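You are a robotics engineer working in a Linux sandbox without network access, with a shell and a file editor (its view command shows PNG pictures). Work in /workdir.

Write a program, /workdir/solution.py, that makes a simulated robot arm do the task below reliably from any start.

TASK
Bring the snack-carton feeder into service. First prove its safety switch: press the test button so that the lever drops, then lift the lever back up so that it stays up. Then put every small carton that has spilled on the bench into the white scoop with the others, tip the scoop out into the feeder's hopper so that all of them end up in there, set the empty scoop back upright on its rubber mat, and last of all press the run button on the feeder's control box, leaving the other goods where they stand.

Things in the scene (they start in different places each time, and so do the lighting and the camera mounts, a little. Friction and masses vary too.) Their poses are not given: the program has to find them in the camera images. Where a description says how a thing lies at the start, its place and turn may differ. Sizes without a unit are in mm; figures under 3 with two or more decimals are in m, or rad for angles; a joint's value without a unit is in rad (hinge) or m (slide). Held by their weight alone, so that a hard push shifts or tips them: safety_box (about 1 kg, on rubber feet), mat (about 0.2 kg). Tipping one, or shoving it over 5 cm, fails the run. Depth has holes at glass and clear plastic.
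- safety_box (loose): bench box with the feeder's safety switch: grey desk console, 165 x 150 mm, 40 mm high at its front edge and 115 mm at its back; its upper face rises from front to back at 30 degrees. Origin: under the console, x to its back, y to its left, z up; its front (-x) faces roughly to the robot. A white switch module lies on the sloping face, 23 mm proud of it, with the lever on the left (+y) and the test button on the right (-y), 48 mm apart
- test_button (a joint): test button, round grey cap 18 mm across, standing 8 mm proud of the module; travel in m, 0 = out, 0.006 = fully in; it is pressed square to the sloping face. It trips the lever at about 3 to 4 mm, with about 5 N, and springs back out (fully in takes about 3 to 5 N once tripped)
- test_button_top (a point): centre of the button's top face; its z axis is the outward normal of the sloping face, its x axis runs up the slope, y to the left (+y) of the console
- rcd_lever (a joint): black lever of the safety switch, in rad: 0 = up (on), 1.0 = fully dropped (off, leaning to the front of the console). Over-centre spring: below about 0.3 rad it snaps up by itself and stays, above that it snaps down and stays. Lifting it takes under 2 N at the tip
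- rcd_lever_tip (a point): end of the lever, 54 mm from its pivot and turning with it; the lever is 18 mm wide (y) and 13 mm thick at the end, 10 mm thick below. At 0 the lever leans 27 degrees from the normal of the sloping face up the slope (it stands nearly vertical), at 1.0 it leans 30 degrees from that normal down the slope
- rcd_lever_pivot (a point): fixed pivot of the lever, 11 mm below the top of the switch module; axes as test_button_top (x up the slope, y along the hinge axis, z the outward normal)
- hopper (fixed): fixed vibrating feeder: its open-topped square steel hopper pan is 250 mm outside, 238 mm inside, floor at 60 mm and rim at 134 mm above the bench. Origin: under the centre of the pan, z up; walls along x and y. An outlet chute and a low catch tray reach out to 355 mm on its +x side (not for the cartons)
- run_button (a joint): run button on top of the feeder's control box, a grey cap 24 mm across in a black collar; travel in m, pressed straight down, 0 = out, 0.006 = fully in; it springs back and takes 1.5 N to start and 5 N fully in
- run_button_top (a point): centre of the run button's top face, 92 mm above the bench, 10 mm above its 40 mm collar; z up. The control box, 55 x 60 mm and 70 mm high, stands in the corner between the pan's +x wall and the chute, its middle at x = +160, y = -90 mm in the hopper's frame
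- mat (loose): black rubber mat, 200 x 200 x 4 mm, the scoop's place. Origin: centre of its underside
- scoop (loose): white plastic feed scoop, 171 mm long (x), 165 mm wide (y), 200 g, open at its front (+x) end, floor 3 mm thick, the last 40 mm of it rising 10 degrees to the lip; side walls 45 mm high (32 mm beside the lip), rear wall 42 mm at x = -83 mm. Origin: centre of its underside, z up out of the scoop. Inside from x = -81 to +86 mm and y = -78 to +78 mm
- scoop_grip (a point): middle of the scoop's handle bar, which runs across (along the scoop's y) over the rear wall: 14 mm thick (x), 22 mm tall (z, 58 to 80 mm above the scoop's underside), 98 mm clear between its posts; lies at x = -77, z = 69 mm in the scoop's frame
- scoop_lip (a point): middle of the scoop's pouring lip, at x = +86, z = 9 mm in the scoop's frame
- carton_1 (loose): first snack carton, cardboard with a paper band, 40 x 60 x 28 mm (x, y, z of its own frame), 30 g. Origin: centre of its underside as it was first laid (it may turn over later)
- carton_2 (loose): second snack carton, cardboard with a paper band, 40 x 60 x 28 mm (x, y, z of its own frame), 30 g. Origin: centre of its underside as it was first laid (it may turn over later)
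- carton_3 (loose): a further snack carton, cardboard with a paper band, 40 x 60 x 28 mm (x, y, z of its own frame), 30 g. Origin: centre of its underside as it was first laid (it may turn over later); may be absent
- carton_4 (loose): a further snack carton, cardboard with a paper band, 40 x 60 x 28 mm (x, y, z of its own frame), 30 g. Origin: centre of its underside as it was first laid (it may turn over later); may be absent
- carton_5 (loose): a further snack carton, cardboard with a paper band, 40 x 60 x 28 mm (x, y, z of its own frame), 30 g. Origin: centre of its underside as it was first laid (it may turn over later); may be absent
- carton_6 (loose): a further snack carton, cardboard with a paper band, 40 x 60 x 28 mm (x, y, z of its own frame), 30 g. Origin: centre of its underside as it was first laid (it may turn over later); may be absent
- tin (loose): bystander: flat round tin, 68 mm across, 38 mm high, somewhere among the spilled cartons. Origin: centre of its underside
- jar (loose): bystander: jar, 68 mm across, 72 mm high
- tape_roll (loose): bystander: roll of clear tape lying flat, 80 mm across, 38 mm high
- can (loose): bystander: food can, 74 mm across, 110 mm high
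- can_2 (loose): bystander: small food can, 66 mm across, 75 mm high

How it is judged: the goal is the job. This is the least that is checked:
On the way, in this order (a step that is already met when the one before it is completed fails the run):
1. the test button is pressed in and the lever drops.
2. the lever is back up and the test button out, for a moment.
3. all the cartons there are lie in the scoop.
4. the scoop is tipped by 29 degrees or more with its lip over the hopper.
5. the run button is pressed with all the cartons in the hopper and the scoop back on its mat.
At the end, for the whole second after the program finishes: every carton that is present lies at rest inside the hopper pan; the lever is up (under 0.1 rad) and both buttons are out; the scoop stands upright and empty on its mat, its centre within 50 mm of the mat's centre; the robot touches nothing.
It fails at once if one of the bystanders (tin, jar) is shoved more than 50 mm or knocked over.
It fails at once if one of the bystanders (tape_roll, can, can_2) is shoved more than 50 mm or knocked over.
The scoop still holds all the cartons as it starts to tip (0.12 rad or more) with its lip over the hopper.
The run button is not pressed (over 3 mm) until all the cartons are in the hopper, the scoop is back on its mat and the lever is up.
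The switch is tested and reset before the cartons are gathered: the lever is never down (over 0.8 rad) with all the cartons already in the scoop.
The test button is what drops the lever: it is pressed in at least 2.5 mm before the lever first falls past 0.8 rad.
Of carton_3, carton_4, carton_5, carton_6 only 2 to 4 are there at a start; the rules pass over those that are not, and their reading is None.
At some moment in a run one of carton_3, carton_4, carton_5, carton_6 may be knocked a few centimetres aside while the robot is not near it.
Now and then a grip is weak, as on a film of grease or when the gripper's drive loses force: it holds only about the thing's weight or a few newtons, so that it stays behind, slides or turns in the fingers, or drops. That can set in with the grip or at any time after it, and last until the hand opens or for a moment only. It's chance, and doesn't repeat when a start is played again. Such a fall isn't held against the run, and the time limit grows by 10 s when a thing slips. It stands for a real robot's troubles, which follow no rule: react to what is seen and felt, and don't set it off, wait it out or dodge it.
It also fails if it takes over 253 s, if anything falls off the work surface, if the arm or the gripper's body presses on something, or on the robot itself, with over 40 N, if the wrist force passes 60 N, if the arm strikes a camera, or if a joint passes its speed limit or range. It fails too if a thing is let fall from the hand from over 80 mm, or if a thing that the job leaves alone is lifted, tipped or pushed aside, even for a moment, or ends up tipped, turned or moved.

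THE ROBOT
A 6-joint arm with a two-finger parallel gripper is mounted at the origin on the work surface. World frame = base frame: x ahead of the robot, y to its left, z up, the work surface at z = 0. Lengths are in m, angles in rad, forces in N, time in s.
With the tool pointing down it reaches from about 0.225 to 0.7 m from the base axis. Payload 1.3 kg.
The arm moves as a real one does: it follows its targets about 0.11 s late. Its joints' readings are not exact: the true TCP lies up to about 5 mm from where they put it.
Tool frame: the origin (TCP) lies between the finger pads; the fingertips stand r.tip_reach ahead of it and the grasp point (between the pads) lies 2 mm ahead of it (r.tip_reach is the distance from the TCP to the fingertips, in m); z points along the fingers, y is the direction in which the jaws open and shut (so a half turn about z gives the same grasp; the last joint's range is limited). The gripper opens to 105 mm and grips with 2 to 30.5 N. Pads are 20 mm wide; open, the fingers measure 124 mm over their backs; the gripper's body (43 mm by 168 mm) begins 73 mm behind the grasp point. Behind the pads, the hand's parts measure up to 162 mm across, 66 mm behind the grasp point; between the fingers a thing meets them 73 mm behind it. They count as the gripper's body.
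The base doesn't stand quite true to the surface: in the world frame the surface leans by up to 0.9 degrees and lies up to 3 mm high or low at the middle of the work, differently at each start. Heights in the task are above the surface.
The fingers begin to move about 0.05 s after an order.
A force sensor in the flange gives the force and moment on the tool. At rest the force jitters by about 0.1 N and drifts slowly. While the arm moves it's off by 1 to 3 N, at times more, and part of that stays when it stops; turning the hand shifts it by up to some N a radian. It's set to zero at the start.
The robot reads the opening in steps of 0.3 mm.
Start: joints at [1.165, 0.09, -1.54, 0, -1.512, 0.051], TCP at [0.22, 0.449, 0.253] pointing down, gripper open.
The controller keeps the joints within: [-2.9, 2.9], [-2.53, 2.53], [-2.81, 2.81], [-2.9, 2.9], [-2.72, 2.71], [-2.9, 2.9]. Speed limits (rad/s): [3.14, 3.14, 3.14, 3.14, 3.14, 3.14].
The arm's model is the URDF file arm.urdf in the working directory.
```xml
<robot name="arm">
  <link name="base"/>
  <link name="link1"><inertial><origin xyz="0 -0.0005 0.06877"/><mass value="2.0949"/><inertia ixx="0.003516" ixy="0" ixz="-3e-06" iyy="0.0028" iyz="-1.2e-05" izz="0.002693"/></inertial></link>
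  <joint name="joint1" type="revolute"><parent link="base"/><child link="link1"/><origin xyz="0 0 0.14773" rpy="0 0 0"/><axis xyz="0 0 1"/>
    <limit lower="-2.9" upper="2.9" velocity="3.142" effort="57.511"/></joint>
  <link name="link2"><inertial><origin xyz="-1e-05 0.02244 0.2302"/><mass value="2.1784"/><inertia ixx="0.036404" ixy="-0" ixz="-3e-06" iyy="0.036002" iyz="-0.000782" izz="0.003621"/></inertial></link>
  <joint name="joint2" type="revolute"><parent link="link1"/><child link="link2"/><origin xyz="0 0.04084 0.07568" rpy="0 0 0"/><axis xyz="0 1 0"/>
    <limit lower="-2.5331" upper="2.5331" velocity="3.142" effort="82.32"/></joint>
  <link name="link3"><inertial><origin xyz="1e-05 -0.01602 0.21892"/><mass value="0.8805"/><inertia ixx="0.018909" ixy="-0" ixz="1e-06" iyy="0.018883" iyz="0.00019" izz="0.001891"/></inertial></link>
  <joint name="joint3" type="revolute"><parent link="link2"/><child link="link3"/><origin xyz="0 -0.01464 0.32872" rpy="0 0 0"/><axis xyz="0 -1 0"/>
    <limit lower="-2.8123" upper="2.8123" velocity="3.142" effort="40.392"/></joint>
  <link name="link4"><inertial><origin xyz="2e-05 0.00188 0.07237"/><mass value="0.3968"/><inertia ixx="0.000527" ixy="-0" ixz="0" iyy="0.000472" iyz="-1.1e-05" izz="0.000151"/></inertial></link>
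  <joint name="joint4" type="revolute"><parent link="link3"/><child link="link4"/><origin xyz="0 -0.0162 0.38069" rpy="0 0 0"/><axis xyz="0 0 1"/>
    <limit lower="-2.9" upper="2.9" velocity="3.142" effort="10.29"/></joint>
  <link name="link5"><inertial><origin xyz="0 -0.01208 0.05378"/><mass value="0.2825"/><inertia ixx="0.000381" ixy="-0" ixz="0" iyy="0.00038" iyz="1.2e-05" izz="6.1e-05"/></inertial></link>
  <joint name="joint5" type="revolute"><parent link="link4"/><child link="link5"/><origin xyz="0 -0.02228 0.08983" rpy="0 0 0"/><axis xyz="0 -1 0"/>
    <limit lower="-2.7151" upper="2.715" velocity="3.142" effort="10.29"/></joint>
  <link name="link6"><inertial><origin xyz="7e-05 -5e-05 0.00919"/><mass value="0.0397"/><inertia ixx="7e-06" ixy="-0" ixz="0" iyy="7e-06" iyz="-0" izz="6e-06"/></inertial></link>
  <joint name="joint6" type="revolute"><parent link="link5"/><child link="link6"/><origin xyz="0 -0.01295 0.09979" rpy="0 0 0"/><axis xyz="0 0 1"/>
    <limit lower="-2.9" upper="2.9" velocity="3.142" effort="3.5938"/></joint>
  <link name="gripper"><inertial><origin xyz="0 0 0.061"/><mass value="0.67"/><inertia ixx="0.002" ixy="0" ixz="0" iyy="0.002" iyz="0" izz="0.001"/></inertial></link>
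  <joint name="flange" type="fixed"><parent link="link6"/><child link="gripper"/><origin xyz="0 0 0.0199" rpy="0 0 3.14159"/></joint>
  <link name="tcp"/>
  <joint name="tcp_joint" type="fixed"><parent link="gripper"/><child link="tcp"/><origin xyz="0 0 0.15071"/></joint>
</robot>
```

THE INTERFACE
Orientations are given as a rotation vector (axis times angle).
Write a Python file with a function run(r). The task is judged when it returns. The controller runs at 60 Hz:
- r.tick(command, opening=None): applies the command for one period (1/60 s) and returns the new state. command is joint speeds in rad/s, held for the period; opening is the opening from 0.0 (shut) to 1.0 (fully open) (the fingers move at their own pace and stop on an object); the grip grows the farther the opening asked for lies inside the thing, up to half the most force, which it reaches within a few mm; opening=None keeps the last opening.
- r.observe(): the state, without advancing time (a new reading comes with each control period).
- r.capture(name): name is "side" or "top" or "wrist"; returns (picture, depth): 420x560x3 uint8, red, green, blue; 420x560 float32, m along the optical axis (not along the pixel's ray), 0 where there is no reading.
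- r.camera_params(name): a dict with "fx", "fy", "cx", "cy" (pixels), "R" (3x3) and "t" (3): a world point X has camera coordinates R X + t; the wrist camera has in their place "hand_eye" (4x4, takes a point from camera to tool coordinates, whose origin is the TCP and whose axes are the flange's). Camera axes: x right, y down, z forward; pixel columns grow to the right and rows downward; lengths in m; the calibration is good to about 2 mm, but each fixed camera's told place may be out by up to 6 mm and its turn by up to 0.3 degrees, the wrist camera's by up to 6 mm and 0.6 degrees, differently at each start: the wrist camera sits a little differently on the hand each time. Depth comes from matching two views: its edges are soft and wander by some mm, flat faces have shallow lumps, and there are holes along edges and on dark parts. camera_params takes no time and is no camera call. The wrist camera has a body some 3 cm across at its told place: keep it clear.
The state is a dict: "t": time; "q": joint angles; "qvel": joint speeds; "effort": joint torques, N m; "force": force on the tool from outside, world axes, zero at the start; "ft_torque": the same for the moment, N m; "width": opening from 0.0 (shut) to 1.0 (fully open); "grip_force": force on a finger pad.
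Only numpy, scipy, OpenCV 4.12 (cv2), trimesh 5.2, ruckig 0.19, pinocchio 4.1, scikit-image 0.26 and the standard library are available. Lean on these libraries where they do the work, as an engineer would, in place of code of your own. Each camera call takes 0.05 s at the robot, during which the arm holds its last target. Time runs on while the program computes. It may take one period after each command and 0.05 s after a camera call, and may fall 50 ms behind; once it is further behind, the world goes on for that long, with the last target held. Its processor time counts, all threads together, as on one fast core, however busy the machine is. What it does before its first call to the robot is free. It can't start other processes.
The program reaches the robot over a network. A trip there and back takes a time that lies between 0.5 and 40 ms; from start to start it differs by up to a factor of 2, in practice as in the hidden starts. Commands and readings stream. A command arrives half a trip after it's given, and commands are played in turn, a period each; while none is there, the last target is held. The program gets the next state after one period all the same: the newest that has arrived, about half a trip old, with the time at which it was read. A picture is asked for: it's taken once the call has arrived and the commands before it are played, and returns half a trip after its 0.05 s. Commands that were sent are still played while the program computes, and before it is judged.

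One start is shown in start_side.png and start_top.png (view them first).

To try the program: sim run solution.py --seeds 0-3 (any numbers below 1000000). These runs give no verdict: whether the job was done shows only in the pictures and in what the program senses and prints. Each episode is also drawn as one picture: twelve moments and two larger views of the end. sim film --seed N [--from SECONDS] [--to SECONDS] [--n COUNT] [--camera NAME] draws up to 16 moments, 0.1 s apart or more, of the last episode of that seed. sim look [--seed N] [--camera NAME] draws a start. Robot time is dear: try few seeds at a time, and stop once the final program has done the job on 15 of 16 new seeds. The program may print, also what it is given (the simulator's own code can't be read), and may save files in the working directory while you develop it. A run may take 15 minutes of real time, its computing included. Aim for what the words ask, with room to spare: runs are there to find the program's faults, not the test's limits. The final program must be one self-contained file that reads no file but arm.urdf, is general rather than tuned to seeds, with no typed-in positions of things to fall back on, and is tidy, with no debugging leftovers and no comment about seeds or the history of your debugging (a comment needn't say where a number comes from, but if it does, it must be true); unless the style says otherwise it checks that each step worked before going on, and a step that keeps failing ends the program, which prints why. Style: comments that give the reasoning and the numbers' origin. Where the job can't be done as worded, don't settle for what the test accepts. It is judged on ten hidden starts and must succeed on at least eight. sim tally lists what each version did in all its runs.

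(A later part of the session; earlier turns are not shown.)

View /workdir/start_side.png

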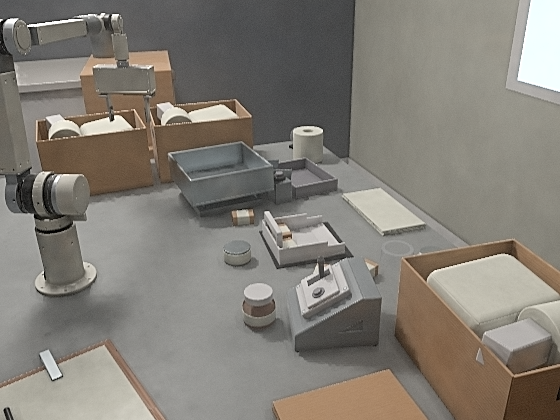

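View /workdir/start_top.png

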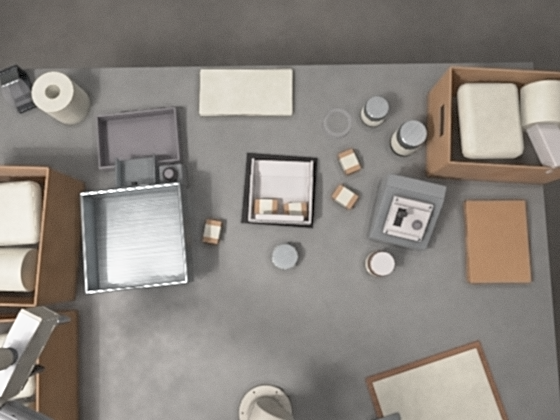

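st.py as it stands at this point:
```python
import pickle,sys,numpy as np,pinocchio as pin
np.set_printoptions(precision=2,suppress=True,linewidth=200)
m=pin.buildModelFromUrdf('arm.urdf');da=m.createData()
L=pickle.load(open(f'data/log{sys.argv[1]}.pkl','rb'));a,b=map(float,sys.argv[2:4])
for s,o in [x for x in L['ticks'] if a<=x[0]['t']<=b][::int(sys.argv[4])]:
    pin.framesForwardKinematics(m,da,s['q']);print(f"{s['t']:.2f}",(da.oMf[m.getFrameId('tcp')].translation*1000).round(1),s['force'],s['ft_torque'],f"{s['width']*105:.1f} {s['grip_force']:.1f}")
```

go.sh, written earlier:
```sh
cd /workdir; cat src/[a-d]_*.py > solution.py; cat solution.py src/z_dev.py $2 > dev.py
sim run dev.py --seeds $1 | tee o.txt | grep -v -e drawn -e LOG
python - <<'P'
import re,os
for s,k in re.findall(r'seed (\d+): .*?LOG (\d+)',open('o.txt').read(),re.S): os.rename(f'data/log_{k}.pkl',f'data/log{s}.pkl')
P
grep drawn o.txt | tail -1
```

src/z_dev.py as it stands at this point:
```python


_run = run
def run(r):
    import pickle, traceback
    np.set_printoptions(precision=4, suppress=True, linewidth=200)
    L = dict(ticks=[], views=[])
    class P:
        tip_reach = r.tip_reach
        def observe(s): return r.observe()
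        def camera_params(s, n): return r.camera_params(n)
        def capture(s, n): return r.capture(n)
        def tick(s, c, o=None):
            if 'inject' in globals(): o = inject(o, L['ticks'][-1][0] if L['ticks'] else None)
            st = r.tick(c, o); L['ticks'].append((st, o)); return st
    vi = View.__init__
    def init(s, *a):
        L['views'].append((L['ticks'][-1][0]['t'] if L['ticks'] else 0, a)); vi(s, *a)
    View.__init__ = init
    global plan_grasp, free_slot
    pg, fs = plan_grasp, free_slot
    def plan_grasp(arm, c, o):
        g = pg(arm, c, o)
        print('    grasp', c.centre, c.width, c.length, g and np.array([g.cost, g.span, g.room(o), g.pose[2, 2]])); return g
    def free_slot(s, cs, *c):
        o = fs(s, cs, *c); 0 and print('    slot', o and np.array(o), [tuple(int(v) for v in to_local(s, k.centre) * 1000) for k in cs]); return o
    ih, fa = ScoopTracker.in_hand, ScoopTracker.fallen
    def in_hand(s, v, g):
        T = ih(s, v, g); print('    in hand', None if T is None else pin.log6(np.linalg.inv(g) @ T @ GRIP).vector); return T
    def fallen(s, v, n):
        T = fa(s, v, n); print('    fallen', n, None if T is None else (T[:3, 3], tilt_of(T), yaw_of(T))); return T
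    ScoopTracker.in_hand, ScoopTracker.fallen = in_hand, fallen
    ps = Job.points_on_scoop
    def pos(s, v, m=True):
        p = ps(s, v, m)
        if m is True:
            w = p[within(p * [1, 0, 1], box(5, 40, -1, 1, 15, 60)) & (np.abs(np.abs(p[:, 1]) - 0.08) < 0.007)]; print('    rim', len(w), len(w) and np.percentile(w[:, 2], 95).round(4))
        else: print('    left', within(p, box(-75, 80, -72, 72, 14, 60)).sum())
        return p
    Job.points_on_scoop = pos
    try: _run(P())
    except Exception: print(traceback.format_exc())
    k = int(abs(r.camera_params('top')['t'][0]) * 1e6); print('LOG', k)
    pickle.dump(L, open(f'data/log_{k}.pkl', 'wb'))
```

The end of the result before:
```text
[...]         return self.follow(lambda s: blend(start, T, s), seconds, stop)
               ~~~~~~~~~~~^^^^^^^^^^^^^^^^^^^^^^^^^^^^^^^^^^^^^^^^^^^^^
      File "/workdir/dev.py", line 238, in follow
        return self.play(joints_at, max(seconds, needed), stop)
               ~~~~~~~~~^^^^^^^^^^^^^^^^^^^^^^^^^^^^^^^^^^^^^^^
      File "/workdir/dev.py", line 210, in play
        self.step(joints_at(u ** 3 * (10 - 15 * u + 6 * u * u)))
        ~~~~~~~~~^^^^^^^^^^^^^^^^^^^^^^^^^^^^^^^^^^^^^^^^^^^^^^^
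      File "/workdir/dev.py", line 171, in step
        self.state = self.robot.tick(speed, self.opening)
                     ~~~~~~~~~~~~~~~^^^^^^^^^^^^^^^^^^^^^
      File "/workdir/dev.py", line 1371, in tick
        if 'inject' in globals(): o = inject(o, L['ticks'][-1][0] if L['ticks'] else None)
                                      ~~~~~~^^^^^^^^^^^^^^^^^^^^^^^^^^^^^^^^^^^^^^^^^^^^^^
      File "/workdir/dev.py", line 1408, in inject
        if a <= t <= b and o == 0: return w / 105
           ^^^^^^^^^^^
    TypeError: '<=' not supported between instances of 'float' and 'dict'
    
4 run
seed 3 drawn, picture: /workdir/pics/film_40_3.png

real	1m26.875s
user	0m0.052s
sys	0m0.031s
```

```bash
cd /workdir; python st.py 0 51.4 52.8 4; sed -i "s/L\['ticks'\]\[-1\]\[0\] if L\['ticks'\] else None/L['ticks'][-1][0]['t'] if L['ticks'] else 0/; s/print(traceback.format_exc())/print(traceback.format_exc()[-700:])/" src/z_dev.py
cat >> src/inj1.py <<'E'
Job.prove_switch = lambda s: None
_g = Job.gather
def gather(s, i, b):
    if s.tracker is None and not any(p[0] == 'carry' for p in PLAN[int(abs(s.robot.camera_params('top')['t'][0]) * 1e6)]): s.survey()
    else: _g(s, i, b)
Job.gather = gather
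E
time bash go.sh 0-3 src/inj1.py
```

```text
51.41 [418.3 103.4  42.7] [ 5.15 -3.08 -0.4 ] [-0.1  -0.17 -0.05] 60.1 0.0
51.48 [418.1 103.3  38.1] [ 5.94 -2.78  0.19] [-0.09 -0.18 -0.05] 60.1 0.0
51.54 [417.9 103.2  33.9] [ 5.25 -3.86 -0.01] [-0.14 -0.18 -0.05] 60.1 0.0
51.61 [417.8 103.2  30.3] [ 5.9  -3.32  0.18] [-0.11 -0.19 -0.05] 60.1 0.0
51.67 [417.8 103.2  27.6] [ 5.14 -3.8  -0.45] [-0.13 -0.18 -0.05] 60.1 0.0
51.74 [417.8 103.2  25.9] [ 5.6  -4.03 -0.5 ] [-0.14 -0.19 -0.05] 60.1 0.0
51.81 [417.9 103.2  25.1] [ 6.02 -3.82 -0.15] [-0.13 -0.2  -0.05] 60.1 0.0
51.88 [418.  103.2  24.9] [ 5.39 -3.65 -0.14] [-0.13 -0.19 -0.05] 60.1 0.0
51.94 [418.  103.3  24.9] [ 5.15 -3.95 -0.43] [-0.13 -0.18 -0.05] 60.1 0.0
52.01 [418.1 103.3  24.9] [ 5.56 -4.06 -0.23] [-0.14 -0.18 -0.06] 52.4 0.0
52.08 [418.1 103.3  24.9] [ 4.48 -2.89 -0.15] [-0.03 -0.1  -0.07] 39.7 15.4
52.14 [418.1 103.3  24.9] [ 5.51 -3.63 -0.3 ] [-0.11 -0.17 -0.05] 39.7 15.2
52.21 [418.1 103.3  24.9] [ 5.01 -3.82 -0.39] [-0.12 -0.17 -0.06] 39.7 15.2
52.27 [418.1 103.3  24.9] [ 5.11 -3.88 -0.41] [-0.11 -0.18 -0.05] 40.0 3.6
52.34 [418.1 103.3  24.9] [ 5.09 -3.96 -0.55] [-0.11 -0.17 -0.05] 40.0 1.3
52.41 [417.9 103.2  25. ] [ 5.55 -3.88  0.2 ] [-0.12 -0.21 -0.05] 40.0 1.2
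52.48 [415.9 102.6  25.9] [ 6.08 -4.22 -0.54] [-0.13 -0.22 -0.06] 40.0 1.2
52.54 [413.8 101.9  31. ] [ 5.68 -3.83 -1.33] [-0.14 -0.17 -0.05] 40.0 1.2
52.61 [413.5 101.8  41.5] [ 5.6  -4.11 -0.66] [-0.14 -0.19 -0.04] 39.7 1.1
52.67 [414.  102.   55.8] [ 6.04 -3.9  -1.5 ] [-0.15 -0.18 -0.05] 15.6 0.0
52.74 [416.3 102.7  69.2] [ 6.22 -3.11  1.35] [-0.13 -0.21 -0.05] 15.9 0.0
seed 0: ran (144.13 s, 4.72 s of it while the program computed)
  peaks (forces smoothed over 0.04 s; joint_speed as a share of its limit): {'wrist_N': 11.91, 'joint_speed': 0.72}
  printed:
        rim 3141 0.0456
        INJECT pour 13.3 21
      13.4 s  the grip on the scoop is not holding
        in hand [-0.0105 -0.0221 -0.1351  0.1696 -0.0369 -0.2692]
      16.8 s  looking for the scoop
        fallen [0.5755 0.1353 0.0358] (array([0.5515, 0.1369, 0.024 ]), np.float64(0.18379397813158893), np.float64(0.3403903523465849))
        rim 2936 0.0435
        grasp [ 0.583  -0.2621  0.0142] 0.04 0.06 [ 0.4     0.04    0.0279 -1.    ]
      48.4 s  3 cartons are in the scoop
        grasp [0.4665 0.196  0.0184] 0.04 0.06 [ 4.1854  0.06    0.0073 -0.9659]
      55.0 s  moving a carton into the open, to take it afresh
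        grasp [0.4183 0.0985 0.0177] 0.04 0.06 [ 0.4     0.04    0.0351 -1.    ]
      65.9 s  the carton slipped out of the fingers
      68.6 s  3 cartons are in the scoop
        grasp [0.4189 0.0994 0.0178] 0.04 0.06 [ 0.4     0.04    0.0344 -1.    ]
      82.7 s  4 cartons are in the scoop
        grasp [ 0.36   -0.2615  0.0145] 0.04 0.06 [ 3.4     0.06    0.0143 -1.    ]
      87.8 s  moving a carton into the open, to take it afresh
        grasp [ 0.4654 -0.2344  0.0146] 0.04 0.06 [ 0.4     0.04    0.0479 -1.    ]
     105.4 s  5 cartons are in the scoop
        rim 3063 0.0453
        left 0
     131.1 s  the scoop is back on its mat, empty
     134.7 s  no carton is left outside the hopper; 5 of 5 show whole in it
     142.0 s  pressed 7.6 mm deep with 8.9 N
    Done: the feeder is in service.
seed 1: ran (100.28 s, 2.68 s of it while the program computed)
  peaks (forces smoothed over 0.04 s; joint_speed as a share of its limit): {'wrist_N': 10.96, 'joint_speed': 0.72}
  printed:
        rim 2528 0.0449
        INJECT pour 15.4 40
      15.5 s  the grip on the scoop is not holding
        in hand [-0.012   0.0026 -0.0262  0.0026 -0.1554  0.0008]
      17.6 s  looking for the scoop
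        fallen [0.432  0.2922 0.1439] (array([0.4331, 0.2612, 0.1312]), np.float64(0.05976895963853073), np.float64(1.5129368299593924))
        rim 2561 0.0453
        left 0
      40.2 s  the scoop is back on its mat, empty
        grasp [ 0.6533 -0.1282  0.0101] 0.04 0.06 [ 0.4     0.04    0.0373 -1.    ]
        grasp [ 0.5587 -0.2057  0.0115] 0.04 0.06 [ 0.4     0.04    0.0438 -1.    ]
        grasp [0.3876 0.1567 0.0139] 0.04 0.06 [ 3.4     0.06    0.0368 -1.    ]
      91.1 s  no carton is left outside the hopper; 4 of 0 show whole in it
      98.2 s  pressed 6.7 mm deep with 8.5 N
    Done: the feeder is in service.
seed 2: ran (97.78 s, 3.19 s of it while the program computed)
  peaks (forces smoothed over 0.04 s; joint_speed as a share of its limit): {'wrist_N': 10.0, 'joint_speed': 0.73}
  printed:
        grasp [ 0.6686 -0.2281  0.0093] 0.04 0.06 [ 0.4     0.04    0.0289 -1.    ]
        INJECT carry 12.9 48
      13.4 s  the carton slipped out of the fingers
      15.2 s  2 cartons are in the scoop
        grasp [ 0.6513 -0.1393  0.0104] 0.04 0.06 [ 0.4     0.04    0.0777 -1.    ]
      30.6 s  3 cartons are in the scoop
        grasp [0.4142 0.1587 0.0139] 0.04 0.06 [ 0.4     0.04    0.0211 -1.    ]
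      44.0 s  4 cartons are in the scoop
        rim 2441 0.0442
        left 0
        INJECT bring_home 63.7 40
      66.9 s  looking for the scoop
        fallen [0.588  0.0738 0.019 ] (array([0.5574, 0.0931, 0.006 ]), np.float64(0.03910695612555999), np.float64(-0.4162527333781436))
        rim 2337 0.0423
      84.8 s  the scoop is back on its mat, empty
      88.4 s  no carton is left outside the hopper; 4 of 4 show whole in it
      95.7 s  pressed 6.9 mm deep with 9.3 N
    Done: the feeder is in service.
seed 3: ran (137.96 s, 5.64 s of it while the program computed)
  peaks (forces smoothed over 0.04 s; joint_speed as a share of its limit): {'wrist_N': 19.42, 'joint_speed': 0.72}
  printed:
        grasp [ 0.5736 -0.2478  0.0097] 0.04 0.06 [ 0.4     0.04    0.0123 -1.    ]
        INJECT carry 14.6 48
      18.1 s  3 cartons are in the scoop
        grasp [0.4444 0.0101 0.0094] 0.04 0.06 [ 0.4     0.04    0.0227 -1.    ]
      30.6 s  4 cartons are in the scoop
        grasp [ 0.3874 -0.2457  0.0074] 0.04 0.06 [ 0.4     0.04    0.0094 -1.    ]
      43.5 s  5 cartons are in the scoop
        rim 2332 0.0459
        INJECT pour 52.9 40
      53.0 s  the grip on the scoop is not holding
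        in hand None
        grasp [ 0.6704 -0.0692  0.0243] 0.04 0.06 [ 0.4     0.04    0.0115 -0.9837]
      63.7 s  moving a carton into the open, to take it afresh
      64.0 s  the carton slipped out of the fingers
      66.3 s  4 cartons are in the scoop
        grasp [ 0.6708 -0.0715  0.0245] 0.04 0.06 [ 0.4     0.04    0.0137 -0.9835]
      75.0 s  moving a carton into the open, to take it afresh
      82.2 s  4 cartons are in the scoop
        grasp [0.3992 0.0109 0.0088] 0.04 0.06 [ 0.4     0.04    0.0338 -1.    ]
      97.5 s  5 cartons are in the scoop
        rim 2447 0.0449
        left 0
     124.3 s  the scoop is back on its mat, empty
     128.2 s  no carton is left outside the hopper; 5 of 5 show whole in it
     135.8 s  pressed 6.9 mm deep with 9.2 N
    Done: the feeder is in service.
4 run
seed 3 drawn, picture: /workdir/pics/film_44_3.png

real	2m46.106s
user	0m0.065s
sys	0m0.027s
```

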